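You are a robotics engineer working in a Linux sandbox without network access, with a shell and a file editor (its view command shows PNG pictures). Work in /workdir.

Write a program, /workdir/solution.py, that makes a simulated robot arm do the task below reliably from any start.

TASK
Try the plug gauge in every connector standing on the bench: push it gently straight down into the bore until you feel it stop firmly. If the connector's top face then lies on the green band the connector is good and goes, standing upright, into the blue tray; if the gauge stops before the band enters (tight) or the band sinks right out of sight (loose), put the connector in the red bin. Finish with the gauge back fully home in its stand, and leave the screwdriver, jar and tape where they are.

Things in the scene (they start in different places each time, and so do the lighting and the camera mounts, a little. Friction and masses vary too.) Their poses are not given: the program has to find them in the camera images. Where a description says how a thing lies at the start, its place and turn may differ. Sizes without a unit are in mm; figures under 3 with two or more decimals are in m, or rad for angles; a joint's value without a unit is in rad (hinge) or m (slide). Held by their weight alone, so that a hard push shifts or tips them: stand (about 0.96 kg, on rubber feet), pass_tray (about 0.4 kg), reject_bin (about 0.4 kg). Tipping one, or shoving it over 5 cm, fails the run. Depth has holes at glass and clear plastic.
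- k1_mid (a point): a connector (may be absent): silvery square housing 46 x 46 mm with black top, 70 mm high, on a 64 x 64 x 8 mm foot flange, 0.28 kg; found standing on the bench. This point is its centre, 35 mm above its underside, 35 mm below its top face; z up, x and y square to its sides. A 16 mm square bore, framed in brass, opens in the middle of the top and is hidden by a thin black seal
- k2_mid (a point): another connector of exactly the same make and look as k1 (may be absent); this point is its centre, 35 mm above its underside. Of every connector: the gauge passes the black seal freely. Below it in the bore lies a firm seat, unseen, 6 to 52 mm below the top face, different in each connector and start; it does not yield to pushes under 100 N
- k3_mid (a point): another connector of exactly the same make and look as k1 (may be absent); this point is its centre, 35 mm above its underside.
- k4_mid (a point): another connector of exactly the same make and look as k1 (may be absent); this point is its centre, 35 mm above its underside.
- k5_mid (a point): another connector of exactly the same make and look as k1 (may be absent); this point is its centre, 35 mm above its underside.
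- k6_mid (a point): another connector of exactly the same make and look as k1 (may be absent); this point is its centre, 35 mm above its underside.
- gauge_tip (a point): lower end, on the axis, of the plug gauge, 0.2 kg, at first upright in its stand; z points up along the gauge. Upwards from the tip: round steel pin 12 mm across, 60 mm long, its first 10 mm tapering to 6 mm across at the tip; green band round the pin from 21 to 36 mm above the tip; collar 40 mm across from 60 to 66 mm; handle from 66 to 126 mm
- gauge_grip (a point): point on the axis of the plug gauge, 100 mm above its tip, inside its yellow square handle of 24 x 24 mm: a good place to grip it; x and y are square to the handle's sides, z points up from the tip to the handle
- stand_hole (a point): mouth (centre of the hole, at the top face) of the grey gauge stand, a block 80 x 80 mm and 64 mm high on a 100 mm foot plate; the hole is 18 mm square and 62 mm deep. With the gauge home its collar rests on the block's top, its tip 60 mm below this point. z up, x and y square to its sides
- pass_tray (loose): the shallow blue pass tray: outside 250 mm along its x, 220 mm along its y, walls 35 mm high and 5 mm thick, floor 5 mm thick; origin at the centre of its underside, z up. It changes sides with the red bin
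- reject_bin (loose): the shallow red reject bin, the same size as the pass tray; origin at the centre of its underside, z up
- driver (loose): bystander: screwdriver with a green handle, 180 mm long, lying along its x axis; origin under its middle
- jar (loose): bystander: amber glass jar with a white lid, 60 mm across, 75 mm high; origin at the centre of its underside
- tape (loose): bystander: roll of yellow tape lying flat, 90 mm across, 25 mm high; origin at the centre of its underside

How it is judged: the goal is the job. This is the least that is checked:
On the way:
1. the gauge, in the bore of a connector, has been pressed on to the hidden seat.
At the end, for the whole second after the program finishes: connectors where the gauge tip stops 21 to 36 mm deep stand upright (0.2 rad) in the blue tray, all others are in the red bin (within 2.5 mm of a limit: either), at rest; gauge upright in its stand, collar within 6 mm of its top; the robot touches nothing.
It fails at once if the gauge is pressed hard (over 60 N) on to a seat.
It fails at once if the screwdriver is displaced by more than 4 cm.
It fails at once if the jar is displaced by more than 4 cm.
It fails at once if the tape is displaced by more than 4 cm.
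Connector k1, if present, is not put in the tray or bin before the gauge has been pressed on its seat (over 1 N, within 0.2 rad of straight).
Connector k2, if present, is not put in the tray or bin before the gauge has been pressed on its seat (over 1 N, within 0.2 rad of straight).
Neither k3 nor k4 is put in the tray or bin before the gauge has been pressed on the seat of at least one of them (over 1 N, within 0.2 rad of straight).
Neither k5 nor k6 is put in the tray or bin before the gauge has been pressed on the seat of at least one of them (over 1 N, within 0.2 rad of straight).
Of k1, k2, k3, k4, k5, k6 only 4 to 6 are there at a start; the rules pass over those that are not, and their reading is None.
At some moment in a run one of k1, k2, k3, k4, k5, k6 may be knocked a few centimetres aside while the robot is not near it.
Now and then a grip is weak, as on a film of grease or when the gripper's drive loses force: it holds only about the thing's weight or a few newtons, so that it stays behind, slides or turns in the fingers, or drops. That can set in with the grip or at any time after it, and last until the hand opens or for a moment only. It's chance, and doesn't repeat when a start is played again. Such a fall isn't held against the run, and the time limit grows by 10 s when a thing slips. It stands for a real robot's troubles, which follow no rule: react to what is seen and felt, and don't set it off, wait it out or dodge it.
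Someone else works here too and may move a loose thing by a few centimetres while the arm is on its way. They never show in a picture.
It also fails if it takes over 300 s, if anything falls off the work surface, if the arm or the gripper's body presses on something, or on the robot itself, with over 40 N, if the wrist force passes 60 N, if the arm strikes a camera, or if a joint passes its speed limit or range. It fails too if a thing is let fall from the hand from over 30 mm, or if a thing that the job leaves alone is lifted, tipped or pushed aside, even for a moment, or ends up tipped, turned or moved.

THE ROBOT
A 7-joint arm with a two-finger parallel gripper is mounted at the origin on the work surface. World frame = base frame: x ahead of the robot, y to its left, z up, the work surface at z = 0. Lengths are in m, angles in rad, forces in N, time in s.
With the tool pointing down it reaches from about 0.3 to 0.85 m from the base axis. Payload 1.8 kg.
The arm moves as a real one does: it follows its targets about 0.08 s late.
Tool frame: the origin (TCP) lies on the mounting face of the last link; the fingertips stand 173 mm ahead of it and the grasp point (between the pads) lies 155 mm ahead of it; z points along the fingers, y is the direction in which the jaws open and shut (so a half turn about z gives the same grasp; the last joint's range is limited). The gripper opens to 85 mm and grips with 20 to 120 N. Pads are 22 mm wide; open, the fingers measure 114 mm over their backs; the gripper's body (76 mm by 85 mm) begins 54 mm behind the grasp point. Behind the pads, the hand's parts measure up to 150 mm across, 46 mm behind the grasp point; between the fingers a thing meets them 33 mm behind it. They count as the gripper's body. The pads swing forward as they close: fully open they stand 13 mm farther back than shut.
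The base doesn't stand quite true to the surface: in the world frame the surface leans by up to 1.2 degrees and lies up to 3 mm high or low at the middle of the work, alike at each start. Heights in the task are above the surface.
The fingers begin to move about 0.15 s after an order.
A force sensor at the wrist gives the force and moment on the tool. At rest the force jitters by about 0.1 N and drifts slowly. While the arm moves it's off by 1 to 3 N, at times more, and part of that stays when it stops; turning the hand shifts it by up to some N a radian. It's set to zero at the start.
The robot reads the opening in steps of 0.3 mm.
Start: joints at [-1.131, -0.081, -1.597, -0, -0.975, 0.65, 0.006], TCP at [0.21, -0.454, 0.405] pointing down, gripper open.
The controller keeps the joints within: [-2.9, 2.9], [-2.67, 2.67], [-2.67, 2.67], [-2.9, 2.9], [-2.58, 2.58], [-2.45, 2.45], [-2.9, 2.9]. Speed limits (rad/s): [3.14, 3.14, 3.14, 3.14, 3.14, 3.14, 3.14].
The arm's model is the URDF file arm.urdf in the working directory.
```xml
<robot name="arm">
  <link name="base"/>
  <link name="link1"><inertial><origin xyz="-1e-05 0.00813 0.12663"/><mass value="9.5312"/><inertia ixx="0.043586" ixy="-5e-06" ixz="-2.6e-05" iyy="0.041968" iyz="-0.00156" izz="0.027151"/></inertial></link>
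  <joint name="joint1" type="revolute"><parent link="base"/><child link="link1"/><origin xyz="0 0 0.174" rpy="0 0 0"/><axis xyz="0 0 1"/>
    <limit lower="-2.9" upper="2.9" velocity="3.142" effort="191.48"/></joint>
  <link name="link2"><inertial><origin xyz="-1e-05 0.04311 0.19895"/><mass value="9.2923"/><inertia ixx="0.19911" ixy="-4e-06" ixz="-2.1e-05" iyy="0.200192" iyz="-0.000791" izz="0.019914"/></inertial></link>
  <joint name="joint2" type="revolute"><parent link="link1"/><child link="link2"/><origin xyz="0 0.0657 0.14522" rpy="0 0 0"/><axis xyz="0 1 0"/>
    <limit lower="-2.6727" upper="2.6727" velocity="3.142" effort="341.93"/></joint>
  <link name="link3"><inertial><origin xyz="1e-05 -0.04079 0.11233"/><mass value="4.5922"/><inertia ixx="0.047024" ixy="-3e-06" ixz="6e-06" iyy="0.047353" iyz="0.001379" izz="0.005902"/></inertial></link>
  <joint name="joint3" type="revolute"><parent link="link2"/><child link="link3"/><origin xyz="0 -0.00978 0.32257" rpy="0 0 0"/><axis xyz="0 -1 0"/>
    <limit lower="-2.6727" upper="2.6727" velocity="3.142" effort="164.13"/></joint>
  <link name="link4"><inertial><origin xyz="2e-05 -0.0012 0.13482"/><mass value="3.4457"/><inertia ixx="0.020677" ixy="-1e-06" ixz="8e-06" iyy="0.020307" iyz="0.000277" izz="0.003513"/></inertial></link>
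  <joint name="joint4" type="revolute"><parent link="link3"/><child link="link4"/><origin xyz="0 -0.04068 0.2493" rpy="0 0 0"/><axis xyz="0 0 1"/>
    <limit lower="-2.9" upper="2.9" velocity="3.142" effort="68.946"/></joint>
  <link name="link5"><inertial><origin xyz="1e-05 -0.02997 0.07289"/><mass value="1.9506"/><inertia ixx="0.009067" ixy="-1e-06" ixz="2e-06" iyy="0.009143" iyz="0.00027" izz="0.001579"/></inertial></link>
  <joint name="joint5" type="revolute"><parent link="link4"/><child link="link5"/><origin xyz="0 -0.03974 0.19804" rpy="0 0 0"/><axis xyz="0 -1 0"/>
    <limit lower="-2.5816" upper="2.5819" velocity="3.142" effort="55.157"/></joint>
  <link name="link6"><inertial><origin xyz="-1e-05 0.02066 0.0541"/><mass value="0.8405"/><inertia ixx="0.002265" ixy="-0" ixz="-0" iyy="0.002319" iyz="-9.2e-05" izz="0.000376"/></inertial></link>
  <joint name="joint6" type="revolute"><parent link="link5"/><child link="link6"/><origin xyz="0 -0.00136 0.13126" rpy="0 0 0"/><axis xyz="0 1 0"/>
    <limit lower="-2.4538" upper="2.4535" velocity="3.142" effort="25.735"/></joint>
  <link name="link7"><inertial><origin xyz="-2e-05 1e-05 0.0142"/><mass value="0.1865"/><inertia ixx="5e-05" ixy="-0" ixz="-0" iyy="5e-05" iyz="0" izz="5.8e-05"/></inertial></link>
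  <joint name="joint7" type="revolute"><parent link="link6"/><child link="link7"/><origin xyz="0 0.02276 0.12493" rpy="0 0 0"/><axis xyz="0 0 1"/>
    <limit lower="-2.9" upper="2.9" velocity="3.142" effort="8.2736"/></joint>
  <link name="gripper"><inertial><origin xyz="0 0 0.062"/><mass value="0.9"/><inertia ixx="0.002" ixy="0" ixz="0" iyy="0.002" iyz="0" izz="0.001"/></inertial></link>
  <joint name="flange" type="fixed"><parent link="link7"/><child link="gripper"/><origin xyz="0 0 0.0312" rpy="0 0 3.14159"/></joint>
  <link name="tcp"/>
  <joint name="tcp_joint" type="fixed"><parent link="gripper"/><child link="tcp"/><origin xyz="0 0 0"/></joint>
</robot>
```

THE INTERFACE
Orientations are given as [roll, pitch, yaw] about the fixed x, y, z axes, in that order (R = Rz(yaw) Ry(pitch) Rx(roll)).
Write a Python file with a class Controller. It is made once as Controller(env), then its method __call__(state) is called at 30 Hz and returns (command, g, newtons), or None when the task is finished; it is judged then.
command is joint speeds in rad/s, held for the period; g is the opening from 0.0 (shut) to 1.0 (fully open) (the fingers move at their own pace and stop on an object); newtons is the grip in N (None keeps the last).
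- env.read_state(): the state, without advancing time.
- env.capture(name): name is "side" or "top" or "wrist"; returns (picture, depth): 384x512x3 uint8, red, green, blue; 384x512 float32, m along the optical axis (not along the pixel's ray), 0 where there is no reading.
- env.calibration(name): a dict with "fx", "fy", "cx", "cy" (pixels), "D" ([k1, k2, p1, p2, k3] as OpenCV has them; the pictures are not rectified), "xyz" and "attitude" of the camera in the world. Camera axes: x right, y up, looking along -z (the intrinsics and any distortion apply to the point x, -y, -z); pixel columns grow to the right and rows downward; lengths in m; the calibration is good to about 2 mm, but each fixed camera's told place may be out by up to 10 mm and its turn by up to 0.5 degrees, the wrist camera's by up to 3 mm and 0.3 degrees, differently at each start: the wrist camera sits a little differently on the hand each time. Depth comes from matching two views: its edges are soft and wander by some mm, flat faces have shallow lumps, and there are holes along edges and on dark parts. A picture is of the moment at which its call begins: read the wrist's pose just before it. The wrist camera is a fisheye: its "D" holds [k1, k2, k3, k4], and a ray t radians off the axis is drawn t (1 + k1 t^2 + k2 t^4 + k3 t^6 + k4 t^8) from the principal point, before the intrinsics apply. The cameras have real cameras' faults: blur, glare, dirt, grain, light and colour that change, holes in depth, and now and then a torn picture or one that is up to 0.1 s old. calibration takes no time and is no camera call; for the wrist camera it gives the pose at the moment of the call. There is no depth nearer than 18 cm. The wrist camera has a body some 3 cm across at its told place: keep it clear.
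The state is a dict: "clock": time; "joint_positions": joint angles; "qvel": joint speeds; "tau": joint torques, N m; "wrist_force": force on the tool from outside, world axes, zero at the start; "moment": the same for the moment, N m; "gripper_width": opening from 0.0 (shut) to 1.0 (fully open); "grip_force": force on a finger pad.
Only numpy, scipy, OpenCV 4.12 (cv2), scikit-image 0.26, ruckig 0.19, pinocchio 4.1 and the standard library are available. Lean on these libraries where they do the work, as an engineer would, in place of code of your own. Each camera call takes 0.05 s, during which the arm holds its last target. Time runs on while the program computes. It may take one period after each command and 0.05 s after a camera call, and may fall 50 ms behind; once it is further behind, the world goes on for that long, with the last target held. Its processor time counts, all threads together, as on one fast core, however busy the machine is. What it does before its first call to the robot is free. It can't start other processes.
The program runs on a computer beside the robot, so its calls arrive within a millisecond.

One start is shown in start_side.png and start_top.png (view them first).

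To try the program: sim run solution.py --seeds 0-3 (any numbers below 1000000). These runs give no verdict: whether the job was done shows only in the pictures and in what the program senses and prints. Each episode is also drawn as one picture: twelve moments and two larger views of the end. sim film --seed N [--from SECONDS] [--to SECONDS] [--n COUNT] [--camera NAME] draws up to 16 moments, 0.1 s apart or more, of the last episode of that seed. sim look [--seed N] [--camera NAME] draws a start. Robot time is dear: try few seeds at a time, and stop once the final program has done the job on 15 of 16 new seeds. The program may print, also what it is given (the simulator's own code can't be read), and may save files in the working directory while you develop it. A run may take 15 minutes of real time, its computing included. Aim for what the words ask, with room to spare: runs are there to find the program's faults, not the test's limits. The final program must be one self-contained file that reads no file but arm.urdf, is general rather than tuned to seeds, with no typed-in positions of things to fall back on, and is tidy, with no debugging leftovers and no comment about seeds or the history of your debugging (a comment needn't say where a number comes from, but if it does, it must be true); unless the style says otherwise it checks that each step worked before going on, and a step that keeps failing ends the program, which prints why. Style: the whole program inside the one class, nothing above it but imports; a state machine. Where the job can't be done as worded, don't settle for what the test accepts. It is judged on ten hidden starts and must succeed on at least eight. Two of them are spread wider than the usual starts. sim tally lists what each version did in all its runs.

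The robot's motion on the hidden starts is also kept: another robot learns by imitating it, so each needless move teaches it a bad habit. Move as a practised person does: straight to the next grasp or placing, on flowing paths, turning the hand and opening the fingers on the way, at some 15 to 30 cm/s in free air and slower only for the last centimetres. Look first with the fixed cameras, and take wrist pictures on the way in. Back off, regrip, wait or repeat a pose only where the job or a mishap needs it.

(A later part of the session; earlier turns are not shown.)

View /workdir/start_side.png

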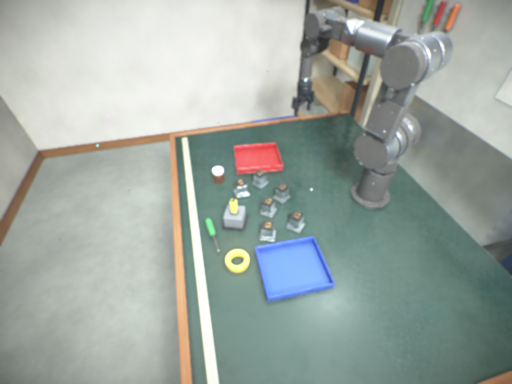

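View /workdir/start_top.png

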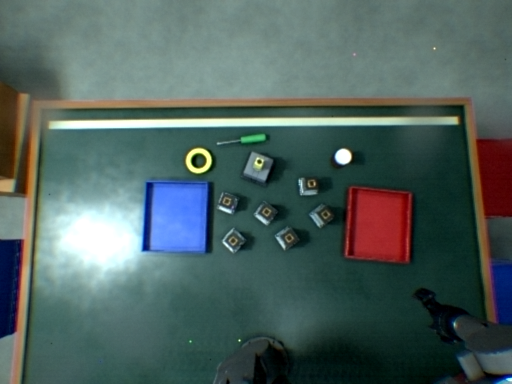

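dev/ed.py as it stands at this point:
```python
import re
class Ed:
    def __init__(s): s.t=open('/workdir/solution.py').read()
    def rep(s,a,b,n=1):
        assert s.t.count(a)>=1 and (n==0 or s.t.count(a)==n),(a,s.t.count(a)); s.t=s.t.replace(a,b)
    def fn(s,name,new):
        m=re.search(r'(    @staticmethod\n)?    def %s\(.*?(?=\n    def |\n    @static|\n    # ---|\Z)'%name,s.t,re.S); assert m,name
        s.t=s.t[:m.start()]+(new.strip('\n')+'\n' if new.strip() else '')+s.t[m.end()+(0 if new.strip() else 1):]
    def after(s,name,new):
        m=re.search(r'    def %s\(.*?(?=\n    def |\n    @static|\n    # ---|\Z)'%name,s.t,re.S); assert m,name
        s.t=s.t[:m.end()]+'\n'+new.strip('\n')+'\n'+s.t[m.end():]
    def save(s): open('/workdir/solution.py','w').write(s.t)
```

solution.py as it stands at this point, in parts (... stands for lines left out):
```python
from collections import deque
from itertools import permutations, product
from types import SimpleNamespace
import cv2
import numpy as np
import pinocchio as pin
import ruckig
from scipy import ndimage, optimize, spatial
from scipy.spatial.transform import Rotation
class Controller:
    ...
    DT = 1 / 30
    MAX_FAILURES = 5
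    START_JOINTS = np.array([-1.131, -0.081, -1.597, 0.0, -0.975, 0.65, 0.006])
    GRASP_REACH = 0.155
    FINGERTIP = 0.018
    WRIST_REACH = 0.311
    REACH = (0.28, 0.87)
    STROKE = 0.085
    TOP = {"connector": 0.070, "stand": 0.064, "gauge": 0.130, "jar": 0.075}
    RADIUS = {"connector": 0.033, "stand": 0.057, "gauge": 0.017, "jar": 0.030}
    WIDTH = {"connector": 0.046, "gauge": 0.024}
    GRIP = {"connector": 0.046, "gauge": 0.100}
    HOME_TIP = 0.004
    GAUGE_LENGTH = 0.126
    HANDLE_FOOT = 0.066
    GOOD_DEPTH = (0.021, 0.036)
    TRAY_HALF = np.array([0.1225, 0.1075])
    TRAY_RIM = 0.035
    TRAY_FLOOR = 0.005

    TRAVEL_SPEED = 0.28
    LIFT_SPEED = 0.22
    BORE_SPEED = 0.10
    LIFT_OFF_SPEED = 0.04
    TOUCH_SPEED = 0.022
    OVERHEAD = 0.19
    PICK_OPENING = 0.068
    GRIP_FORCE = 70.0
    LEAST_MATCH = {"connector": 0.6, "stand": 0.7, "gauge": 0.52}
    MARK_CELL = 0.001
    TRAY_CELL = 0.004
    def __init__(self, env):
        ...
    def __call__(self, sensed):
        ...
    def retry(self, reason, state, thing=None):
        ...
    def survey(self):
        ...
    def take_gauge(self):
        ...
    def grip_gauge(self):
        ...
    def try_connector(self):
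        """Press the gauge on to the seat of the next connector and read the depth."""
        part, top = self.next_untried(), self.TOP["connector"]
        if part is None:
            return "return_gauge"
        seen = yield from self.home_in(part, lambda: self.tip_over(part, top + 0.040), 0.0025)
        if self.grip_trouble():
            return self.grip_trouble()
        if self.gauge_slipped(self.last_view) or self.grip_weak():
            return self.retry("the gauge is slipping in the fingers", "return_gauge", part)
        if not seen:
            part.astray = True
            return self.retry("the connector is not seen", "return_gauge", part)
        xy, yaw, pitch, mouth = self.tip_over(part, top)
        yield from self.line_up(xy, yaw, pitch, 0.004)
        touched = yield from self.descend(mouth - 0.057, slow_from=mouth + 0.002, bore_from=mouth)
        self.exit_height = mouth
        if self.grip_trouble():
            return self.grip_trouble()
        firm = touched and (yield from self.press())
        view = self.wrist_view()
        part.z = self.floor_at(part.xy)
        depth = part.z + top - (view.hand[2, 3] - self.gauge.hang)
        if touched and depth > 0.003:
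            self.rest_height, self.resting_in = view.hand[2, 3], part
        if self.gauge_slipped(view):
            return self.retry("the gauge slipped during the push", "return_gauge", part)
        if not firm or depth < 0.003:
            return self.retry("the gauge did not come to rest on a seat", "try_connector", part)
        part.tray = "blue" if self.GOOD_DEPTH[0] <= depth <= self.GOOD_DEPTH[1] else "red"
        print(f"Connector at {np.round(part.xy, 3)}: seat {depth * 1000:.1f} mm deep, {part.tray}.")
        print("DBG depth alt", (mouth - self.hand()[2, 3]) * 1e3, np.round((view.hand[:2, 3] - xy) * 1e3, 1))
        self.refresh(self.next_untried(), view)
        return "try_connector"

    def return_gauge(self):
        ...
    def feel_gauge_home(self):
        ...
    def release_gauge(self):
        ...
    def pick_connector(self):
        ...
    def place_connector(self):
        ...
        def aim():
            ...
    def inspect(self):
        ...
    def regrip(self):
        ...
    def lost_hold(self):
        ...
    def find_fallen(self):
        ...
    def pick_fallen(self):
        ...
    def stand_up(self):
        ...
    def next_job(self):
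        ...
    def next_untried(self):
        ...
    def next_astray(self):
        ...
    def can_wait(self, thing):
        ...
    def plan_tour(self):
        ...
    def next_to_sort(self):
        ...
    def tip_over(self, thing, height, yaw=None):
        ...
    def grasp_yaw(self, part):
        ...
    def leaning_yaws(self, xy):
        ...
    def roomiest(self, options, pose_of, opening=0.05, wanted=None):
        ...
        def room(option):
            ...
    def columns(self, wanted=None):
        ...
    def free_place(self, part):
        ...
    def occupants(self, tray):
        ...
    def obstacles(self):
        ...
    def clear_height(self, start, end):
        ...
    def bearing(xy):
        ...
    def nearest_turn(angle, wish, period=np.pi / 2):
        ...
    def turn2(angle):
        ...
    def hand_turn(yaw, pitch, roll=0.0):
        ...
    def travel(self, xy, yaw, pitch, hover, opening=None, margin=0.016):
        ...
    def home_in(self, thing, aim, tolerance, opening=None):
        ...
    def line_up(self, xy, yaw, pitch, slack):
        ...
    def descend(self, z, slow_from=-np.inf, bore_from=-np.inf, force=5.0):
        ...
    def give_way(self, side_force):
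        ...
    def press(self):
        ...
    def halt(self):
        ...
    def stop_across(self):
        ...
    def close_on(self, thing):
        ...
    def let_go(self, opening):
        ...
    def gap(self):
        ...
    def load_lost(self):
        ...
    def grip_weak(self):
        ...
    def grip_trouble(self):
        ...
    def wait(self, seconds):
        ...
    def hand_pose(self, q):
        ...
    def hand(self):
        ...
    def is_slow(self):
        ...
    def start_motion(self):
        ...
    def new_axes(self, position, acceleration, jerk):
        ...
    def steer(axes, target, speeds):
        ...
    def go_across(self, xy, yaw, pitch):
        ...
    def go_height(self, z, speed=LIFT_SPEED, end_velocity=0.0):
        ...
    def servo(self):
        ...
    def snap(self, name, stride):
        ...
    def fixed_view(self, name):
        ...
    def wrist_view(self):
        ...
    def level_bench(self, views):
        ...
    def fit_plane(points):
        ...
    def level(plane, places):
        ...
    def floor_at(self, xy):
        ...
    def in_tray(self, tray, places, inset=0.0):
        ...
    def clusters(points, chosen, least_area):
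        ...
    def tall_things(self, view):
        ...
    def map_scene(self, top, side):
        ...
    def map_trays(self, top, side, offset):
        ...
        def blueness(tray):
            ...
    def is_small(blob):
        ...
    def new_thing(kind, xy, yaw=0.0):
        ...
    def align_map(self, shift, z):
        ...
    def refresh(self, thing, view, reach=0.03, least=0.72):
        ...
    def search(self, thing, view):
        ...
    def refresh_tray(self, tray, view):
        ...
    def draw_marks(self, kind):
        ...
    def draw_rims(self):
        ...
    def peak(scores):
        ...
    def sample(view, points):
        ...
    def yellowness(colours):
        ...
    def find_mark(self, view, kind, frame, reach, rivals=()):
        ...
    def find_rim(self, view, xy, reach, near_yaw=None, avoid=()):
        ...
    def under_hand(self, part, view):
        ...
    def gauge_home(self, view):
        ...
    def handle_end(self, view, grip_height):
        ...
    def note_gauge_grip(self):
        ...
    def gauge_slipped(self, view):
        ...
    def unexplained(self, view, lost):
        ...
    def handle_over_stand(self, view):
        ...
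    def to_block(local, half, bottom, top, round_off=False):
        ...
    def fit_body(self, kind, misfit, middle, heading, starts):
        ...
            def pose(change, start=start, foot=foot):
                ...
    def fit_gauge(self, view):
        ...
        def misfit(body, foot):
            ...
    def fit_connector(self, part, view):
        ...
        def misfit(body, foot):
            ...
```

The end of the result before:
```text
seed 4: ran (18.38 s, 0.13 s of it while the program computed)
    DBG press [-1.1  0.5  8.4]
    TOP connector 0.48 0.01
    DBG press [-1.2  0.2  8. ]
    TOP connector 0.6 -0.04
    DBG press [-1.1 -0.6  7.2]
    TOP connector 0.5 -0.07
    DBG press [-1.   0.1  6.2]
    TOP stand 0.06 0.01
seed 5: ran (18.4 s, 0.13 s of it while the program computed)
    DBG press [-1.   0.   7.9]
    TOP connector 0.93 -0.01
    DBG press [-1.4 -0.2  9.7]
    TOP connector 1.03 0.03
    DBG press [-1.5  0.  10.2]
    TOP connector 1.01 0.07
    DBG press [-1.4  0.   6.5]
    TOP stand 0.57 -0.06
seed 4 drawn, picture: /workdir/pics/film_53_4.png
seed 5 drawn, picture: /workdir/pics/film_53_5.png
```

```bash
cd /workdir; cp solution.py dev/with_dbg.py; cat > dev/e15.py <<'E'
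from ed import *
e=Ed()
e.rep('(view.hand[2, 3] - self.gauge.hang)\n','(view.hand[2, 3] - self.gauge.hang) - self.PUSH_GIVE\n')
e.rep('    GOOD_DEPTH','    PUSH_GIVE = 0.0008\n    GOOD_DEPTH')
e.t=''.join(l for l in e.t.splitlines(True) if 'DBG' not in l)
e.save()
E
python dev/e15.py; wc solution.py; awk 'length>120{print FILENAME":"NR}' solution.py; sed -n 1,470p solution.py
```

```bash
cd /workdir; sed -n 471,900p solution.py
```

```text
 1274  7357 67667 solution.py
solution.py:361
solution.py:886
from collections import deque
from itertools import permutations, product
from types import SimpleNamespace

import cv2
import numpy as np
import pinocchio as pin
import ruckig
from scipy import ndimage, optimize, spatial
from scipy.spatial.transform import Rotation


class Controller:
    """Gauges every connector, puts the gauge home, then sorts the connectors.

    Each state is a generator method that yields once per control period and returns the name
    of the next state. Places are in the bench frame: the world frame levelled to the surface.
    The hand frame is the tool frame moved to the grasp point.
    """

    DT = 1 / 30
    MAX_FAILURES = 5

    START_JOINTS = np.array([-1.131, -0.081, -1.597, 0.0, -0.975, 0.65, 0.006])
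    GRASP_REACH = 0.155
    FINGERTIP = 0.018
    WRIST_REACH = 0.311
    REACH = (0.28, 0.87)
    STROKE = 0.085
    TOP = {"connector": 0.070, "stand": 0.064, "gauge": 0.130, "jar": 0.075}
    RADIUS = {"connector": 0.033, "stand": 0.057, "gauge": 0.017, "jar": 0.030}
    WIDTH = {"connector": 0.046, "gauge": 0.024}
    GRIP = {"connector": 0.046, "gauge": 0.100}
    HOME_TIP = 0.004
    GAUGE_LENGTH = 0.126
    HANDLE_FOOT = 0.066
    PUSH_GIVE = 0.0008
    GOOD_DEPTH = (0.021, 0.036)
    TRAY_HALF = np.array([0.1225, 0.1075])
    TRAY_RIM = 0.035
    TRAY_FLOOR = 0.005

    TRAVEL_SPEED = 0.28
    LIFT_SPEED = 0.22
    BORE_SPEED = 0.10
    LIFT_OFF_SPEED = 0.04
    TOUCH_SPEED = 0.022
    OVERHEAD = 0.19
    PICK_OPENING = 0.068
    GRIP_FORCE = 70.0

    LEAST_MATCH = {"connector": 0.6, "stand": 0.7, "gauge": 0.52}
    MARK_CELL = 0.001
    TRAY_CELL = 0.004

    def __init__(self, env):
        cv2.setNumThreads(1)
        self.env = env
        self.model = pin.buildModelFromUrdf("arm.urdf")
        self.data = self.model.createData()
        self.tcp = self.model.getFrameId("tcp")
        self.marks = {kind: self.draw_marks(kind) for kind in ("connector", "gauge", "stand", "held")}
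        self.rims = self.draw_rims()
        self.rays = {}
        self.bench = np.eye(4)
        self.plane = np.zeros(3)
        self.opening = self.STROKE
        self.connectors, self.trays = [], {}
        self.held = self.target = self.rest_height = self.resting_in = None
        self.map_aligned = False
        self.failures = {}
        self.state = "survey"
        self.steps = self.survey()

    def __call__(self, sensed):
        self.sensed = sensed
        while True:
            try:
                next(self.steps)
                return self.servo(), self.opening / self.STROKE, self.GRIP_FORCE
            except StopIteration as finished:
                self.state = finished.value
                if self.state is None:
                    return None
                self.steps = getattr(self, self.state)()

    def retry(self, reason, state, thing=None):
        """Count a failure; go on to `state` unless the same one keeps coming back."""
        key = (reason, id(thing))
        self.failures[key] = self.failures.get(key, 0) + 1
        if self.failures[key] >= self.MAX_FAILURES:
            print(f"Giving up in {self.state}: {reason}, {self.MAX_FAILURES} times.")
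            return None
        print(f"{self.sensed['clock']:.1f} s, {self.state}: {reason}")
        return state

    # ------------------------------------------------------------------ states

    def survey(self):
        """Find everything with the fixed cameras."""
        top, side = self.fixed_view("top"), self.fixed_view("side")
        self.level_bench((top, side))
        self.start_motion()
        if not self.map_scene(top, side):
            yield from self.wait(0.2)
            return self.retry("the fixed cameras do not show the expected things", "survey")
        return "take_gauge"

    def take_gauge(self):
        """Bring the open fingers down round the handle of the gauge in its stand."""
        gauge, guess = self.gauge, self.gauge.xy.copy()
        self.target = gauge
        yaw = self.nearest_turn(gauge.yaw, self.bearing(gauge.xy) / 2)
        hover = self.TOP["gauge"] + self.FINGERTIP + 0.035
        if not (yield from self.home_in(gauge, lambda: (gauge.xy, yaw, 0.0, gauge.z + hover), 0.025, 0.060)):
            return self.retry("the gauge is not seen in its stand", "find_fallen")
        self.align_map(gauge.xy - guess, gauge.z)
        self.stand.xy, self.stand.z = gauge.xy.copy(), gauge.z
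        yield from self.line_up(gauge.xy, self.nearest_turn(gauge.yaw, yaw), 0.0, 0.010)
        self.exit_height = gauge.z + self.TOP["gauge"] + self.FINGERTIP
        if (yield from self.descend(gauge.z + self.HOME_TIP + self.GRIP["gauge"])):
            return self.retry("the fingers hit something on the way down", "take_gauge")
        return "grip_gauge"

    def grip_gauge(self):
        """Close on the gauge while it is home, and note how it then sits in the hand."""
        gauge = self.gauge
        if not ((yield from self.close_on(gauge)) and self.note_gauge_grip()):
            yield from self.let_go(0.060)
            return self.retry("the grip missed the handle", "take_gauge")
        self.plan_tour()
        self.refresh(self.next_untried(), self.last_view)
        self.exit_height = self.rest_height + self.TOP["stand"] - self.HOME_TIP
        self.resting_in = self.stand
        return "try_connector"

    def try_connector(self):
        """Press the gauge on to the seat of the next connector and read the depth."""
        part, top = self.next_untried(), self.TOP["connector"]
        if part is None:
            return "return_gauge"
        seen = yield from self.home_in(part, lambda: self.tip_over(part, top + 0.040), 0.0025)
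        if self.grip_trouble():
            return self.grip_trouble()
        if self.gauge_slipped(self.last_view) or self.grip_weak():
            return self.retry("the gauge is slipping in the fingers", "return_gauge", part)
        if not seen:
            part.astray = True
            return self.retry("the connector is not seen", "return_gauge", part)
        xy, yaw, pitch, mouth = self.tip_over(part, top)
        yield from self.line_up(xy, yaw, pitch, 0.004)
        touched = yield from self.descend(mouth - 0.057, slow_from=mouth + 0.002, bore_from=mouth)
        self.exit_height = mouth
        if self.grip_trouble():
            return self.grip_trouble()
        firm = touched and (yield from self.press())
        view = self.wrist_view()
        part.z = self.floor_at(part.xy)
        depth = part.z + top - (view.hand[2, 3] - self.gauge.hang) - self.PUSH_GIVE
        if touched and depth > 0.003:
            self.rest_height, self.resting_in = view.hand[2, 3], part
        if self.gauge_slipped(view):
            return self.retry("the gauge slipped during the push", "return_gauge", part)
        if not firm or depth < 0.003:
            return self.retry("the gauge did not come to rest on a seat", "try_connector", part)
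        part.tray = "blue" if self.GOOD_DEPTH[0] <= depth <= self.GOOD_DEPTH[1] else "red"
        print(f"Connector at {np.round(part.xy, 3)}: seat {depth * 1000:.1f} mm deep, {part.tray}.")
        self.refresh(self.next_untried(), view)
        return "try_connector"

    def return_gauge(self):
        """Lower the gauge into its stand until the collar rests on the block."""
        stand, top = self.stand, self.TOP["stand"]
        seen = yield from self.home_in(stand, lambda: self.tip_over(stand, top + 0.044), 0.0025)
        if self.grip_trouble():
            return self.grip_trouble()
        if self.gauge_slipped(self.last_view) or self.grip_weak() or not seen:
            return "feel_gauge_home"
        xy, yaw, pitch, mouth = self.tip_over(stand, top)
        home = mouth - top + self.HOME_TIP
        yield from self.line_up(xy, yaw, pitch, 0.004)
        yield from self.descend(home - 0.005, slow_from=home + 0.004, bore_from=mouth)
        self.exit_height = mouth
        if self.grip_trouble():
            return self.grip_trouble()
        if self.hand()[2, 3] > home + 0.005:
            return self.retry("the collar did not land on the stand", "feel_gauge_home")
        return "release_gauge"

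    def feel_gauge_home(self):
        """Put home a gauge that has moved in the fingers, trying out how far it may have turned."""
        gauge, stand, top = self.gauge, self.stand, self.TOP["stand"]
        yaw, tip, lean = self.across.now.target_position[2], gauge.tip, gauge.lean
        if abs(lean) > 0.3:
            yaw = self.roomiest(self.leaning_yaws(stand.xy), lambda yaw: self.tip_over(stand, self.HOME_TIP, yaw))
            yield from self.travel(*self.tip_over(stand, top, yaw)[:3], self.OVERHEAD + 0.03)
        for turn in (0, 0.08, -0.08, 0.16, -0.16):
            gauge.tip, gauge.lean = pin.rpy.rotate("y", turn) @ tip, lean + turn
            xy, yaw, pitch, mouth = self.tip_over(stand, top, yaw)
            home = mouth - top + self.HOME_TIP
            yield from self.travel(xy, yaw, pitch, mouth + 0.02, margin=0.008)
            if not self.grip_trouble():
                yield from self.descend(home - 0.015, slow_from=np.inf, bore_from=mouth)
            self.exit_height = max(mouth, self.hand()[2, 3] + 0.003)
            if self.grip_trouble():
                return self.grip_trouble()
            if self.hand()[2, 3] < home + 0.024:
                return "release_gauge"
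        gauge.tip, gauge.lean = tip, lean
        yield from self.home_in(stand, lambda: self.tip_over(stand, top + 0.06), 0.0025)
        return self.retry("the gauge does not find the hole", "feel_gauge_home")

    def release_gauge(self):
        """Let go of the gauge in its stand, and see that it is home."""
        gauge, stand = self.gauge, self.stand
        gauge.xy, gauge.z = self.hand()[:2] @ np.r_[gauge.tip, 1], stand.z
        self.target, askew = gauge, abs(gauge.lean) > 0.1
        yield from self.let_go(0.050)
        self.exit_height = stand.z + self.TOP["gauge"] + self.FINGERTIP + 0.03 * askew
        if askew or not (self.gauge_home(self.wrist_view()) or self.gauge_home(self.wrist_view())):
            return self.retry("the gauge needs a look from above", "find_fallen")
        if self.next_untried() and not self.next_astray():
            yield from self.line_up(gauge.xy, self.across.now.target_position[2], 0.0, 0.002)
            yield from self.descend(stand.z + self.HOME_TIP + self.GRIP["gauge"])
            return "grip_gauge"
        return self.next_job()

    def pick_connector(self):
        """Grip the next connector that is still on the bench."""
        part = self.target = self.next_to_sort()
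        hover = self.TOP["connector"] + self.FINGERTIP + 0.030
        yaw = self.grasp_yaw(part)
        seen = yield from self.home_in(
            part, lambda: (part.xy, self.nearest_turn(part.yaw, yaw), 0.0, part.z + hover), 0.007, self.PICK_OPENING)
        if not seen:
            return self.retry("the connector is not seen", "find_fallen", part)
        for other in self.connectors:
            if other is not part and np.linalg.norm(other.xy - part.xy) < 0.15:
                self.refresh(other, self.last_view, 0.07)
        yield from self.line_up(part.xy, self.grasp_yaw(part), 0.0, 0.006)
        self.exit_height = part.z + self.TOP["connector"] + self.FINGERTIP
        if (yield from self.descend(part.z + self.GRIP["connector"])):
            return self.retry("the fingers hit something on the way down", "find_fallen", part)
        if not (yield from self.close_on(part)):
            yield from self.let_go(self.PICK_OPENING)
            return self.retry("the grip missed the connector", "pick_connector", part)
        part.hang = self.rest_height - part.z
        self.exit_height = self.rest_height + 0.010
        return "place_connector"

    def place_connector(self):
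        """Set the held connector down on a free place in its tray."""
        part = self.held
        tray = self.trays[part.tray]
        yaw = self.nearest_turn(tray.yaw, self.bearing(tray.xy) / 2, np.pi)

        def aim():
            return (self.free_place(part), self.nearest_turn(tray.yaw, yaw, np.pi), 0.0,
                    tray.z + self.TRAY_RIM + 0.035 + part.hang)

        seen = yield from self.home_in(tray, aim, 0.015)
        if self.grip_trouble():
            return self.grip_trouble()
        if not seen:
            return self.retry("the tray is not seen", "place_connector", part)
        secure = self.under_hand(part, self.last_view) and not self.grip_weak()
        xy, yaw, pitch, _ = aim()
        floor = tray.z + self.TRAY_FLOOR + part.hang
        yield from self.line_up(xy, yaw, pitch, 0.004)
        if secure and tray.hidden:
            # A connector that is not where it was put may be right below.
            tops = floor + self.TOP["connector"]
            if (yield from self.descend(tops - 0.006, slow_from=tops + 0.003)):
                tray.hidden[0].xy, self.exit_height = xy, tops + 0.010
                return self.retry("another connector is in the way", "place_connector", part)
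        touched = yield from self.descend(floor - 0.008, slow_from=floor + 0.003 if secure else np.inf, force=3.5)
        if self.grip_trouble():
            return self.grip_trouble()
        as_planned = secure and touched and abs(self.hand()[2, 3] - floor) < 0.003
        part.xy, part.z, part.yaw = xy, tray.z + self.TRAY_FLOOR, yaw
        part.hang = self.hand()[2, 3] - part.z
        yield from self.let_go(self.PICK_OPENING - 0.004)
        self.exit_height = part.z + self.TOP["connector"] + self.FINGERTIP
        if not (as_planned or self.under_hand(part, self.wrist_view())):
            return self.retry("the connector is not seen standing in the tray", "find_fallen", part)
        part.placed = True
        return self.next_job()

    def inspect(self):
        """Lift the hand clear, and make sure that nothing is left standing on the bench."""
        self.go_height(self.exit_height + 0.06)
        while self.upward.left > 0:
            yield
        left = [blob.xy for blob in self.tall_things(self.fixed_view("top")) if self.is_small(blob)
                and not any(self.in_tray(tray, blob.xy, -0.015) for tray in self.trays.values())
                and np.linalg.norm(blob.xy - self.stand.xy) > 0.07 and np.linalg.norm(blob.xy - self.jar.xy) > 0.09]
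        if left:
            self.connectors += [self.new_thing("connector", xy) for xy in left]
            return self.retry("a connector is left on the bench", "take_gauge")
        print("Done: every connector is gauged and sorted, and the gauge is home.")
        return None

    def regrip(self):
        """The grip went weak before the thing was carried off: set it back and grip it afresh."""
        thing, rest, way_out = self.held, self.rest_height, self.exit_height
        self.halt()
        yield from self.descend(rest, slow_from=np.inf)
        if self.load_lost():
            return "lost_hold"
        in_connector = thing is self.gauge and self.resting_in is not self.stand
        yield from self.let_go(self.gap() + (0.006 if in_connector else 0.020))
        if not in_connector:
            yield from self.descend(rest)
            if thing is self.gauge:
                return self.retry("the grip on the gauge went weak", "grip_gauge")
        if not (yield from self.close_on(thing)):
            yield from self.let_go(self.PICK_OPENING)
            self.exit_height = rest + 0.05
            return self.retry("the new grip missed", "find_fallen", thing)
        self.exit_height = way_out
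        return self.retry("the grip went weak", "try_connector" if in_connector else "place_connector", thing)

    def lost_hold(self):
        """The fingers closed on nothing: the thing stayed behind or fell."""
        thing = self.target = self.held
        stayed, spot = self.rest_height is not None, self.hand()[:2, 3]
        self.go_across(spot, *self.across.now.current_position[2:4])
        self.go_height(self.upward.now.current_position[0] + 0.03)
        yield from self.let_go(self.PICK_OPENING)
        self.exit_height = -np.inf
        if stayed and thing is not self.gauge:
            return self.retry("the connector stayed behind", "pick_connector", thing)
        if stayed and self.resting_in is self.stand:
            return self.retry("the gauge stayed in its stand", "take_gauge")
        thing.xy = spot
        return self.retry(f"the {thing.kind} slid out of the fingers", "find_fallen", thing)

    def find_fallen(self):
        """Find out from above where and how a thing lies, and what is to be done about it."""
        thing = self.target
        yaw = np.clip(self.across.now.target_position[2], *(self.bearing(thing.xy) + np.array([-1.0, 1.0])))
        for aside in ((-0.05, -0.02), (-0.16, -0.02), (0.05, -0.02), (-0.05, 0.12), (-0.05, -0.14)):
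            yield from self.travel(thing.xy + self.turn2(yaw) @ aside, yaw, 0.0, self.OVERHEAD + 0.03, self.STROKE)
            yield from self.wait(0.4)
            view = self.wrist_view()
            for other in self.connectors:
                if other is not thing:
                    self.refresh(other, view, 0.07)
            if thing is self.gauge and self.handle_over_stand(view):
                thing.xy, thing.z = self.stand.xy.copy(), self.stand.z
                return self.next_job()
            pose = self.fit_gauge(view) if thing is self.gauge else self.fit_connector(thing, view)
            if pose is not None:
                break
        else:
            return self.retry(f"the {thing.kind} is not found", "find_fallen", thing)
        thing.pose, thing.xy = pose, pose[:2, 3]
        thing.z, thing.yaw = self.floor_at(thing.xy), np.arctan2(pose[1, 0], pose[0, 0])
        height = pose[2, 3] - self.GRIP[thing.kind] - thing.z
        if thing is self.gauge:
            settled = pose[2, 2] > np.cos(0.2) and height < self.HOME_TIP + 0.006 and np.linalg.norm(thing.xy - self.stand.xy) < 0.03
        else:
            own, upright = self.trays.get(thing.tray), pose[2, 2] > np.cos(0.15)
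            thing.placed = own is not None and self.in_tray(own, thing.xy, 0.022) and height < 0.03 and (
                upright or thing.tray == "red")
            settled = upright or thing.placed
            thing.astray = not settled
        return self.next_job() if settled or self.can_wait(thing) else "pick_fallen"

    def pick_fallen(self):
        """Grip a leaning or lying thing; to be set upright, with the hand tilted part of the way to it."""
        thing = self.target
        body, place = thing.pose[:3, :3], thing.pose[:3, 3].copy()
        jaws = min(body[:, :2].T, key=lambda normal: abs(normal[2]))
        yaw = self.nearest_turn(np.arctan2(-jaws[0], jaws[1]), self.bearing(thing.xy), np.pi)
        tilt = np.arctan2(-body[:2, 2] @ self.turn2(yaw)[:, 0], body[2, 2])
        if abs(tilt) > 2.1 and thing.tray != "red":
            print(f"Giving up: the {thing.kind} is upside down.")
            return None
        place[2] = max(place[2] + 0.005 * abs(np.sin(tilt)), thing.z + 0.024)
        may_lie = thing.tray == "red" and abs(tilt) > 0.8
        pitches = [0.0] if may_lie else [-np.clip(tilt, -limit, limit) for limit in (0.7, 0.55, 0.4)]
        pitches = [pitch for pitch in pitches if self.REACH[0] < np.linalg.norm(
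            place[:2] - self.WRIST_REACH * self.hand_turn(yaw, pitch)[:2, 2]) < self.REACH[1]] or pitches[-1:]
        opening = self.WIDTH[thing.kind] + 0.016
        pitch = self.roomiest(pitches, lambda pitch: (place[:2], yaw, pitch, place[2]), opening, thing)
        yield from self.travel(place[:2], yaw, pitch, max(self.OVERHEAD, place[2] + 0.07), opening)
        yield from self.line_up(place[:2], yaw, pitch, 0.001)
        yield from self.descend(place[2], slow_from=max(place[2] + 0.045, thing.z + 0.1))
        self.exit_height = max(self.OVERHEAD - 0.04, place[2] + 0.05)
        if self.hand()[2, 3] > place[2] + 0.010:
            return self.retry(f"the hand is stopped short of the fallen {thing.kind}", "find_fallen", thing)
        if not (yield from self.close_on(thing)):
            yield from self.let_go(opening)
            return self.retry(f"the grip missed the fallen {thing.kind}", "find_fallen", thing)
        hand, thing.astray, self.rest_height = self.hand(), False, None
        if may_lie:
            thing.hang = hand[2, 3] - thing.z
            return "place_connector"
        foot = thing.pose[:3, 3] - self.GRIP[thing.kind] * body[:, 2]
        thing.tip, thing.lean = (foot - hand[:3, 3]) @ hand[:3, :3] * [1, 0, 1], tilt + pitch
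        thing.hang = np.linalg.norm(thing.tip)
        return "feel_gauge_home" if thing is self.gauge else "stand_up"

    def stand_up(self):
        """Set a connector that was picked up lying on its foot, on a free spot of the bench.

        The hand's tilt is limited to keep the wrist off the bench; the connector rocks the rest of the way.
        """
        part, columns = self.held, self.columns()
        spots = [xy for xy in map(np.array, product(np.arange(0.42, 0.67, 0.04), np.arange(-0.32, 0.33, 0.04)))
                 if (np.linalg.norm(columns[:, :2] - xy, axis=1) - columns[:, 2]).min() > 0.065
                 and not any(self.in_tray(tray, xy) for tray in self.trays.values())]
        if not spots:
            print("Giving up: there is no free spot to stand the connector on.")
            return None
        spots.sort(key=lambda xy: np.linalg.norm(xy - part.xy))
        pitch = np.clip(part.lean, -1.0, 1.0)
        xy, yaw, pitch, floor = self.roomiest(
            [(xy, yaw, pitch, self.floor_at(xy) + part.hang) for xy in spots[:25] for yaw in self.leaning_yaws(xy)],
            lambda pose: pose, self.STROKE)
        yield from self.travel(xy, yaw, pitch, self.OVERHEAD)
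        yield from self.descend(floor - 0.015, slow_from=floor + 0.025)
        if self.grip_trouble():
            return self.grip_trouble()
        yield from self.let_go(self.STROKE)
        part.xy, self.exit_height = xy, self.OVERHEAD - 0.05
        return self.retry("the connector was stood up, so it needs a look", "find_fallen", part)

    # ---------------------------------------------------------------- planning

    def next_job(self):
        """The state that carries the job on from an empty hand, with the gauge home."""
        if self.next_astray():
            self.target = self.next_astray()
            return "find_fallen"
        if self.next_untried():
            return "take_gauge"
        return "inspect" if all(part.placed for part in self.connectors) else "pick_connector"

    def next_untried(self):
        return next((part for part in self.connectors if part.tray is None), None)

    def next_astray(self):
        return next((part for part in self.connectors if part.astray and not self.can_wait(part)), None)

    def can_wait(self, thing):
        """Whether it is a gauged connector lying on the bench, best left until the others make room."""
        return (thing.tray is not None and any(not (part.placed or part.astray) for part in self.connectors)
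                and not any(self.in_tray(tray, thing.xy, -0.03) for tray in self.trays.values()))

    def plan_tour(self):
        """Order the untried connectors along the shortest round trip from the stand."""
        untried = [part for part in self.connectors if part.tray is None]
        stops = np.array([part.xy for part in untried] + [self.stand.xy])
        tours = np.array([(-1, *order, -1) for order in permutations(range(len(untried)))])
        best = tours[np.linalg.norm(np.diff(stops[tours], axis=1), axis=2).sum(axis=1).argmin()]
        self.connectors = [untried[i] for i in best[1:-1]] + [part for part in self.connectors if part.tray]

    def next_to_sort(self):
        """The first connector of the order with the least empty travel; short carries go first."""
        waiting = [part for part in self.connectors if not (part.placed or part.astray)]
        starts = np.array([part.xy for part in waiting])
        ends = np.array([self.trays[part.tray].xy for part in waiting] + [self.hand()[:2, 3]])
        orders = np.array([(-1, *order) for order in permutations(range(len(waiting)))])
        empty = np.linalg.norm(starts[orders[:, 1:]] - ends[orders[:, :-1]], axis=2).sum(axis=1)
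        carry = np.linalg.norm(starts - ends[:-1], axis=1)[orders[:, 1]]
        return waiting[orders[(empty + 0.4 * carry).argmin(), 1]]

    def tip_over(self, thing, height, yaw=None):
```

```text
        """Hand place, yaw, pitch and height that hold the load upright, its foot `height` over a thing."""
        yaw = self.across.now.target_position[2] if yaw is None else yaw
        place = np.r_[thing.xy, thing.z + height] - self.hand_turn(yaw, self.held.lean) @ self.held.tip
        return place[:2], yaw, self.held.lean, place[2]

    def grasp_yaw(self, part):
        """The yaw square to a connector that leaves the hand room and needs the least turning."""
        now, ahead = self.across.now.target_position[2], self.bearing(part.xy)
        yaws = self.nearest_turn(part.yaw, ahead / 2) + np.array([-1, 0, 1]) * np.pi / 2
        yaws = sorted(yaws[np.abs(yaws - ahead) < 2.4], key=lambda yaw: abs(yaw - now) + 0.8 * abs(yaw - ahead / 2))
        return self.roomiest(yaws, lambda yaw: (part.xy, yaw, 0.0, part.z + self.GRIP["connector"]),
                             self.PICK_OPENING, part)

    def leaning_yaws(self, xy):
        """Yaws at which a hand that holds its load askew leans to one side, where the arm follows best."""
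        turns = np.outer([1.6, 2.1 if self.held.lean > 0 else 1.3], [1, -1]).ravel()
        return sorted(self.bearing(xy) + turns, key=lambda yaw: abs(yaw - self.across.now.target_position[2]))

    def roomiest(self, options, pose_of, opening=0.05, wanted=None):
        """The first option whose pose leaves the hand enough room, or else the one that leaves most."""
        side = opening / 2
        balls = np.array([[0, sign * y, z, radius] for sign in (-1, 1) for y, z, radius in (
            (side + 0.006, 0.008, 0.011), (side + 0.010, -0.018, 0.014), (side + 0.018, -0.046, 0.018))]
            + [[0, 0, -0.09, 0.045], [0, 0, -0.14, 0.048], [0, 0, -0.22, 0.06], [0, 0, -0.33, 0.09],
               [0.077, -0.006, -0.124, 0.022]])
        columns = self.columns(wanted)

        def room(option):
            xy, yaw, pitch, z = pose_of(option)
            centres = balls[:, :3] @ self.hand_turn(yaw, pitch).T + [*xy, z]
            beside = np.linalg.norm(centres[:, None, :2] - columns[:, :2], axis=2) - columns[:, 2]
            above = centres[:, None, 2] - columns[:, 3]
            gaps = np.hypot(np.maximum(beside, 0), np.maximum(above, 0)) + np.minimum(np.maximum(beside, above), 0)
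            return min(0.008, (gaps - balls[:, 3:]).min())

        return max(options, key=room)

    def columns(self, wanted=None):
        """All that stands on the bench as upright cylinders: rows of x, y, radius and top."""
        rows = [[*thing.xy, self.RADIUS[thing.kind], thing.z + self.TOP[thing.kind]]
                for thing in self.obstacles() if thing is not wanted]
        edge = np.linspace(-1, 1, 17)
        outline = np.array([place for t in edge for side in (-1, 1) for place in ((t, side), (side, t))])
        for tray in self.trays.values():
            rim = tray.xy + (outline * self.TRAY_HALF) @ self.turn2(tray.yaw).T
            rows += [[*xy, 0.004, tray.z + self.TRAY_RIM] for xy in rim]
        return np.array(rows + [[*xy, 0.015, 0.03] for xy in self.clutter])

    def free_place(self, part):
        """A free place in the connector's tray.

        The tray fills towards the robot, which keeps what is already in it in the wrist camera's view.
        """
        tray = self.trays[part.tray]
        axes = self.turn2(self.nearest_turn(tray.yaw, self.bearing(tray.xy) / 2, np.pi))
        if tray.slots is None:
            count = sum(other.tray == part.tray for other in self.connectors)
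            near = (self.work_centre - tray.xy) @ axes
            slots = sorted(product((-0.055, 0.055) if count <= 4 else (-0.075, 0.0, 0.075), (-0.049, 0.049)),
                           key=lambda slot: np.linalg.norm(slot - near))
            slots[:count] = sorted(slots[:count], key=lambda slot: (-slot[0], slot[1] * near[1]))
            tray.slots = np.array(slots + list(product(np.linspace(-0.078, 0.078, 7), np.linspace(-0.06, 0.06, 5))))
        room = np.zeros(len(tray.slots))
        for other in self.occupants(tray):
            half = 0.032 * np.abs(self.turn2(other.yaw - tray.yaw)[0]).sum()
            gaps = np.abs(tray.slots - (other.xy - tray.xy) @ axes) - half - [0.034, 0.050]
            room = np.minimum(room, gaps.max(axis=1))
        return tray.xy + axes @ tray.slots[room.argmax()]

    def occupants(self, tray):
        return [part for part in self.connectors if part is not self.held and self.in_tray(tray, part.xy)]

    def obstacles(self):
        return [thing for thing in (*self.connectors, self.stand, self.gauge, self.jar) if thing is not self.held]

    def clear_height(self, start, end):
        """The height of the grasp point at which hand or load might just touch something on the way.

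        Connectors and the jar are given a wide berth, as they may have been knocked aside.
        """
        way = np.linspace(start, end, 30)
        tops = [thing.z + self.TOP[thing.kind] for thing in self.obstacles()
                if np.linalg.norm(way - thing.xy, axis=1).min() < (0.085 if thing is self.gauge else 0.16)]
        hang = self.FINGERTIP if self.held is None else self.held.hang
        return max(tops + [self.level(self.plane, end) + self.TRAY_RIM]) + hang

    @staticmethod
    def bearing(xy):
        return np.arctan2(xy[1], xy[0])

    @staticmethod
    def nearest_turn(angle, wish, period=np.pi / 2):
        return angle + period * np.round((wish - angle) / period)

    @staticmethod
    def turn2(angle):
        return np.array([[np.cos(angle), -np.sin(angle)], [np.sin(angle), np.cos(angle)]])

    @staticmethod
    def hand_turn(yaw, pitch, roll=0.0):
        return pin.rpy.rpyToMatrix(roll + np.pi, pitch, yaw)

    # -------------------------------------------------------------- manoeuvres

    def travel(self, xy, yaw, pitch, hover, opening=None, margin=0.016):
        """Arc over whatever is in the way; ends as the hand slows above `xy`, or if the grip fails."""
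        crossing = False
        far = np.linalg.norm(self.hand()[:2, 3] - xy) > 0.06
        usual_force = self.sensed["wrist_force"].copy()
        while not self.grip_trouble():
            here = self.hand()[:3, 3]
            usual_force += 0.15 * (self.sensed["wrist_force"] - usual_force)
            if crossing and np.linalg.norm(self.sensed["wrist_force"] - usual_force) > 11.0:
                print(f"{self.sensed['clock']:.1f} s, {self.state}: the hand bumped into something; going higher")
                self.stop_across()
                crossing, self.exit_height, hover = False, here[2] + 0.02, max(hover, here[2] + 0.04)
            clear = self.clear_height(here[:2], xy)
            arch = 0.014 if far and not (crossing and self.across.left < 0.35) else 0.0
            height = max(hover, clear + margin, self.exit_height + 0.015) + arch
            if self.rest_height is not None and here[2] < self.rest_height + 0.001:
                self.go_height(height, self.LIFT_OFF_SPEED)
            elif self.held is self.gauge and here[2] < self.exit_height - 0.025:
                self.go_height(height, self.BORE_SPEED)
            else:
                self.go_height(height)
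            soon = self.upward.now.current_position[0] + 0.04 * self.upward.now.current_velocity[0]
            if not crossing and soon > max(self.exit_height, clear - 0.015):
                crossing, self.exit_height, self.rest_height = True, -np.inf, None
                self.go_across(xy, yaw, pitch)
                self.opening = opening or self.opening
            if crossing and self.across.left < 0.25 and abs(here[2] - height) < 0.02 and self.is_slow():
                return
            yield

    def home_in(self, thing, aim, tolerance, opening=None):
        """Fly to a thing and look at it, until a picture agrees with where it was thought to be.

        If glare or the hand hides it, the next look is from a little to one side.
        """
        asides = [(0, 0), (0, 0), (-0.05, 0), (-0.03, 0.07), (-0.03, -0.07), (-0.12, 0)]
        for _ in range(12):
            xy, yaw, pitch, hover = aim()
            yield from self.travel(xy + self.turn2(yaw) @ asides[0], yaw, pitch, hover, opening)
            if self.grip_trouble():
                return False
            view = self.wrist_view()
            shift = self.refresh_tray(thing, view) if thing.kind == "tray" else self.search(thing, view)
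            if shift is None:
                asides.pop(0)
                if not asides:
                    return False
            elif shift < tolerance:
                return True
            yield
        return False

    def line_up(self, xy, yaw, pitch, slack):
        """Steer for a place, and go on as soon as what is left can be made up while descending."""
        self.go_across(xy, yaw, pitch)
        while np.linalg.norm(self.hand()[:2, 3] - xy) > slack and self.across.left > 0.2 or self.across.left > 0.75:
            yield

    def descend(self, z, slow_from=-np.inf, bore_from=-np.inf, force=5.0):
        """Move down to `z`, stopping at once on contact; returns whether there was any.

        Below `bore_from` the hand is slower and gives way sideways; below `slow_from` it feels its way.
        """
        legs = [(end, speed) for end, speed in ((bore_from, self.BORE_SPEED), (slow_from, self.TOUCH_SPEED))
                if end > z and end >= slow_from] + [(z, 0.0)]
        self.free_force = self.sensed["wrist_force"].copy()
        speed = self.LIFT_SPEED
        for end, end_speed in legs:
            feeling = speed == self.TOUCH_SPEED
            if end < self.upward.now.current_position[0] - 0.005 or not end_speed:
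                self.go_height(end, speed, -end_speed)
                while self.upward.left > (self.DT if end_speed else 0) and not self.load_lost():
                    yield
                    load = self.sensed["wrist_force"] - self.free_force
                    if load[2] > (force if feeling else 9.0):
                        self.halt()
                        return True
                    if not feeling:
                        self.free_force += 0.1 * np.clip(load, -2, 2)
                    if self.hand()[2, 3] < bore_from:
                        self.give_way(load[:2])
            speed = end_speed
        return False

    def give_way(self, side_force):
        size = np.linalg.norm(side_force)
        if size > 3.0:
            x, y, yaw, pitch, _ = self.across.now.target_position
            self.go_across(np.array([x, y]) + 0.0002 * side_force / size, yaw, pitch)

    def press(self):
        """After a touch, lean on until the push is firm; returns whether the hand stayed put."""
        touch = self.hand()[2, 3]
        yield from self.wait(0.13)
        self.go_height(touch - 0.005, 0.006)
        while self.upward.left > 0 and self.sensed["wrist_force"][2] - self.free_force[2] < 6.0:
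            yield
        firm = self.upward.left > 0 and self.hand()[2, 3] > touch - 0.002
        self.halt()
        return firm

    def halt(self):
        """Stop moving up or down; if sinking, take back most of the way by which the arm lags."""
        axis = self.upward.now
        z = max(axis.current_position[0], self.hand()[2, 3] - 0.0012)
        axis.current_position, axis.current_velocity, axis.current_acceleration = [z], [0.0], [0.0]
        self.go_height(z)

    def stop_across(self):
        axes, xy = self.across.now, self.hand()[:2, 3]
        axes.current_position = [*xy, *axes.current_position[2:]]
        axes.current_velocity = axes.current_acceleration = [0.0] * 5
        self.go_across(xy, *axes.current_position[2:4])

    def close_on(self, thing):
        """Close the fingers; returns whether they now hold something as wide as the thing."""
        self.opening = 0.0
        gaps = deque(maxlen=4)
        yield from self.wait(0.1)
        for _ in range(45):
            yield
            gaps.append(self.gap())
            if self.sensed["grip_force"] > 2.0 and len(gaps) == 4 and np.ptp(gaps) < 0.0007:
                break
        if abs(self.gap() - self.WIDTH[thing.kind]) > 0.004:
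            return False
        self.held, self.rest_height, thing.lean = thing, self.hand()[2, 3], 0.0
        return True

    def let_go(self, opening):
        self.held, self.rest_height, self.opening = None, None, opening
        start = self.gap()
        for _ in range(30):
            yield
            if self.gap() > min(start + 0.008, opening - 0.002):
                break

    def gap(self):
        return self.sensed["gripper_width"] * self.STROKE

    def load_lost(self):
        return self.held is not None and self.gap() < self.WIDTH[self.held.kind] - 0.009

    def grip_weak(self):
        return self.held is not None and self.sensed["grip_force"] < 0.4 * self.GRIP_FORCE

    def grip_trouble(self):
        """The state that deals with a failing grip, if one is called for."""
        if self.load_lost():
            return "lost_hold"
        return "regrip" if self.grip_weak() and self.rest_height is not None else None

    def wait(self, seconds):
        for _ in range(round(seconds / self.DT)):
            yield

    # ------------------------------------------------------------------ motion

    def hand_pose(self, q):
        pin.framesForwardKinematics(self.model, self.data, q)
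        pose = self.bench @ self.data.oMf[self.tcp].homogeneous
        pose[:3, 3] += self.GRASP_REACH * pose[:3, 2]
        return pose

    def hand(self):
        return self.hand_pose(self.sensed["joint_positions"])

    def is_slow(self):
        """Whether the hand moves slowly enough for a sharp picture, during which it must pause."""
        q, rate = self.sensed["joint_positions"], self.sensed["qvel"]
        motion = (self.hand_pose(q + 0.01 * rate) - self.hand_pose(q)) / 0.01
        return np.linalg.norm(motion[:2, 3]) + 0.08 * np.linalg.norm(motion[:3, 0]) < 0.06 and abs(motion[2, 3]) < 0.09

    def start_motion(self):
        """Set up two jerk-limited generators, across and upward, whose moves overlap into arcs."""
        q = self.sensed["joint_positions"]
        # The joints start a little off their targets, and it is the targets that the speeds move.
        q = q + np.clip(self.START_JOINTS - q, -0.01, 0.01)
        self.q_plan, self.q_sent, self.exit_height = q, q, -np.inf
        pose = self.hand_pose(q)
        roll, pitch, yaw = pin.rpy.matrixToRpy(pose[:3, :3] @ np.diag([1.0, -1.0, -1.0]))
        self.across = self.new_axes([*pose[:2, 3], yaw, pitch, roll], [0.7, 0.7, 4, 2, 2], [3.5, 3.5, 20, 10, 10])
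        self.upward = self.new_axes([pose[2, 3]], [0.8], [4.0])
        self.go_across(pose[:2, 3], yaw, 0.0)
        self.go_height(pose[2, 3])

    def new_axes(self, position, acceleration, jerk):
        n = len(position)
        axes = SimpleNamespace(otg=ruckig.Ruckig(n, self.DT), now=ruckig.InputParameter(n),
                               out=ruckig.OutputParameter(n), preview=ruckig.Trajectory(n), left=0.0)
        axes.now.current_position = position
        axes.now.max_acceleration, axes.now.max_jerk = acceleration, jerk
        axes.now.synchronization = ruckig.Synchronization.Phase
        return axes

    @staticmethod
    def steer(axes, target, speeds):
        axes.now.target_position, axes.now.max_velocity = target, speeds
        axes.otg.calculate(axes.now, axes.preview)
        axes.left = axes.preview.duration

    def go_across(self, xy, yaw, pitch):
        xy = xy * np.clip(np.linalg.norm(xy), *self.REACH) / np.linalg.norm(xy)
        way = np.abs(xy - self.across.now.current_position[:2]) + 1e-6
        speed = self.TRAVEL_SPEED * way.max() / np.linalg.norm(way)
        self.steer(self.across, [*xy, yaw, pitch, 0.0], [speed, speed, 1.4, 0.8, 0.8])

    def go_height(self, z, speed=LIFT_SPEED, end_velocity=0.0):
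        self.upward.now.target_velocity = [end_velocity]
        self.steer(self.upward, [z], [speed * 1.01])

    def servo(self):
        """Advance the planned hand pose by one period and return the joint speeds that follow it."""
        for axes in (self.across, self.upward):
            axes.otg.update(axes.now, axes.out)
            axes.out.pass_to_input(axes.now)
            axes.left = max(axes.out.trajectory.duration - axes.out.time, 0.0)
        x, y, *angles = self.across.now.current_position
        turn = self.hand_turn(*angles)
        place = np.array([x, y, self.upward.now.current_position[0]]) - self.GRASP_REACH * turn[:, 2]
        goal = pin.SE3(self.bench).inverse() * pin.SE3(turn, place)
        q = self.q_plan
        for i in range(4):
            jacobian = pin.computeFrameJacobian(self.model, self.data, q, self.tcp, pin.LOCAL_WORLD_ALIGNED)
            pin.framesForwardKinematics(self.model, self.data, q)
            tcp = self.data.oMf[self.tcp]
            error = np.r_[goal.translation - tcp.translation, pin.log3(goal.rotation @ tcp.rotation.T)]
            inverse = jacobian.T @ np.linalg.inv(jacobian @ jacobian.T + 2e-4 * np.eye(6))
            step = inverse @ error
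            if i == 0:
                # While the hand moves, the spare joint eases the wrist back towards its starting shape.
                drift = 1.5 * np.linalg.norm(step) * (self.START_JOINTS - q) * [0, 0, 0, 1, 1, 1, 0]
                step += drift - inverse @ jacobian @ drift
            q = q + step / max(1.0, np.abs(step).max() / 0.05)
        self.q_plan = q = np.clip(q, self.model.lowerPositionLimit + 0.08, self.model.upperPositionLimit - 0.08)
        rate = (q - self.q_sent) / self.DT
        rate /= max(1.0, np.abs(rate).max() / 1.9)
        self.q_sent = self.q_sent + rate * self.DT
        return rate

    # ----------------------------------------------------------------- cameras

    def snap(self, name, stride):
        """A picture, the poses it was taken at, and the point cloud of every `stride`th pixel."""
        lens = self.env.calibration(name)
        hand = self.hand_pose(self.env.read_state()["joint_positions"])
        picture, depth = self.env.capture(name)
        pose = pin.SE3(pin.rpy.rpyToMatrix(*lens["attitude"]) @ np.diag([1.0, -1.0, -1.0]), np.array(lens["xyz"]))
        view = SimpleNamespace(
            picture=picture, hand=hand, pose=self.bench @ pose.homogeneous, fisheye=name == "wrist",
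            matrix=np.array([[lens["fx"], 0, lens["cx"]], [0, lens["fy"], lens["cy"]], [0, 0, 1]]),
            distortion=np.array(lens["D"], float))
        if name not in self.rays:
            rows, columns = np.mgrid[:depth.shape[0]:stride, :depth.shape[1]:stride]
            pixels = np.dstack([columns, rows]).reshape(-1, 1, 2).astype(float)
            undistort = cv2.fisheye.undistortPoints if view.fisheye else cv2.undistortPoints
            flat = undistort(pixels, view.matrix, view.distortion).reshape(-1, 2)
            self.rays[name] = np.c_[flat, np.ones(len(flat))], np.abs(flat).max(axis=1) < 2.0
        rays, sound = self.rays[name]
        depth = depth[::stride, ::stride].ravel()
        seen = sound & (depth > 0)
        view.points = (rays[seen] * depth[seen, None]) @ view.pose[:3, :3].T + view.pose[:3, 3]
        return view

    def fixed_view(self, name):
        """A fixed camera's points within the arm's reach, with their heights above the surface."""
        view = self.snap(name, 1)
        x, y, z = view.points.T
        view.points = view.points[(x > 0.17) & (x < 0.9) & (np.abs(y) < 0.74) & (np.abs(z - 0.06) < 0.1)]
        view.plane = self.fit_plane(view.points[::5])
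        view.heights = view.points[:, 2] - self.level(view.plane, view.points)
        return view

    def wrist_view(self):
        """A wrist picture; the surface near the hand is measured anew if enough of it shows."""
        view = self.last_view = self.snap("wrist", 2)
        points = view.points[::2].copy()
        bare = (np.abs(points[:, 2]) < 0.03) & (np.linalg.norm(points[:, :2] - view.hand[:2, 3], axis=1) < 0.22)
        for tray in self.trays.values():
            floor = self.in_tray(tray, points, 0.02)
            points[floor, 2] -= self.TRAY_FLOOR
            bare &= floor | ~self.in_tray(tray, points, -0.02)
        if bare.sum() > 600:
            self.plane = self.fit_plane(points[bare])
        view.heights = view.points[:, 2] - self.level(self.plane, view.points)
        return view

    def level_bench(self, views):
        slope = np.mean([view.plane[:2] for view in views], axis=0)
        turn = np.eye(4)
        turn[:3, :3] = Rotation.from_rotvec([-slope[1], slope[0], 0]).as_matrix()
        turn[2, 3] = -np.mean([view.plane[2] for view in views])
        self.bench = turn @ self.bench
        for view in views:
            view.points, view.pose = view.points @ turn[:3, :3].T + turn[:3, 3], turn @ view.pose
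            view.plane = view.plane - [*slope, -turn[2, 3]]

    @staticmethod
    def fit_plane(points):
        basis = np.c_[points[:, :2], np.ones(len(points))]
        plane = np.array([0, 0, np.percentile(points[:, 2], 40)])
        for band in (0.015, 0.007, 0.004, 0.0025, 0.0025):
            near = np.abs(points[:, 2] - basis @ plane) < band
            plane = np.linalg.lstsq(basis[near], points[near, 2], rcond=None)[0]
        return plane

    @staticmethod
    def level(plane, places):
        return places[..., :2] @ plane[:2] + plane[2]

    def floor_at(self, xy):
        return self.level(self.plane, xy) + self.TRAY_FLOOR * any(self.in_tray(tray, xy) for tray in self.trays.values())

    def in_tray(self, tray, places, inset=0.0):
        return (np.abs((places[..., :2] - tray.xy) @ self.turn2(tray.yaw)) < self.TRAY_HALF - inset).all(axis=-1)

    # --------------------------------------------------------- mapping the scene

    @staticmethod
    def clusters(points, chosen, least_area):
        """Masks of the groups of chosen points that touch as seen from above."""
        if not chosen.any():
            return []
        cells = ((points[chosen, :2] - points[chosen, :2].min(axis=0)) / 0.005).astype(int)
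        grid = np.zeros(cells.max(axis=0) + 1, bool)
        grid[tuple(cells.T)] = True
```

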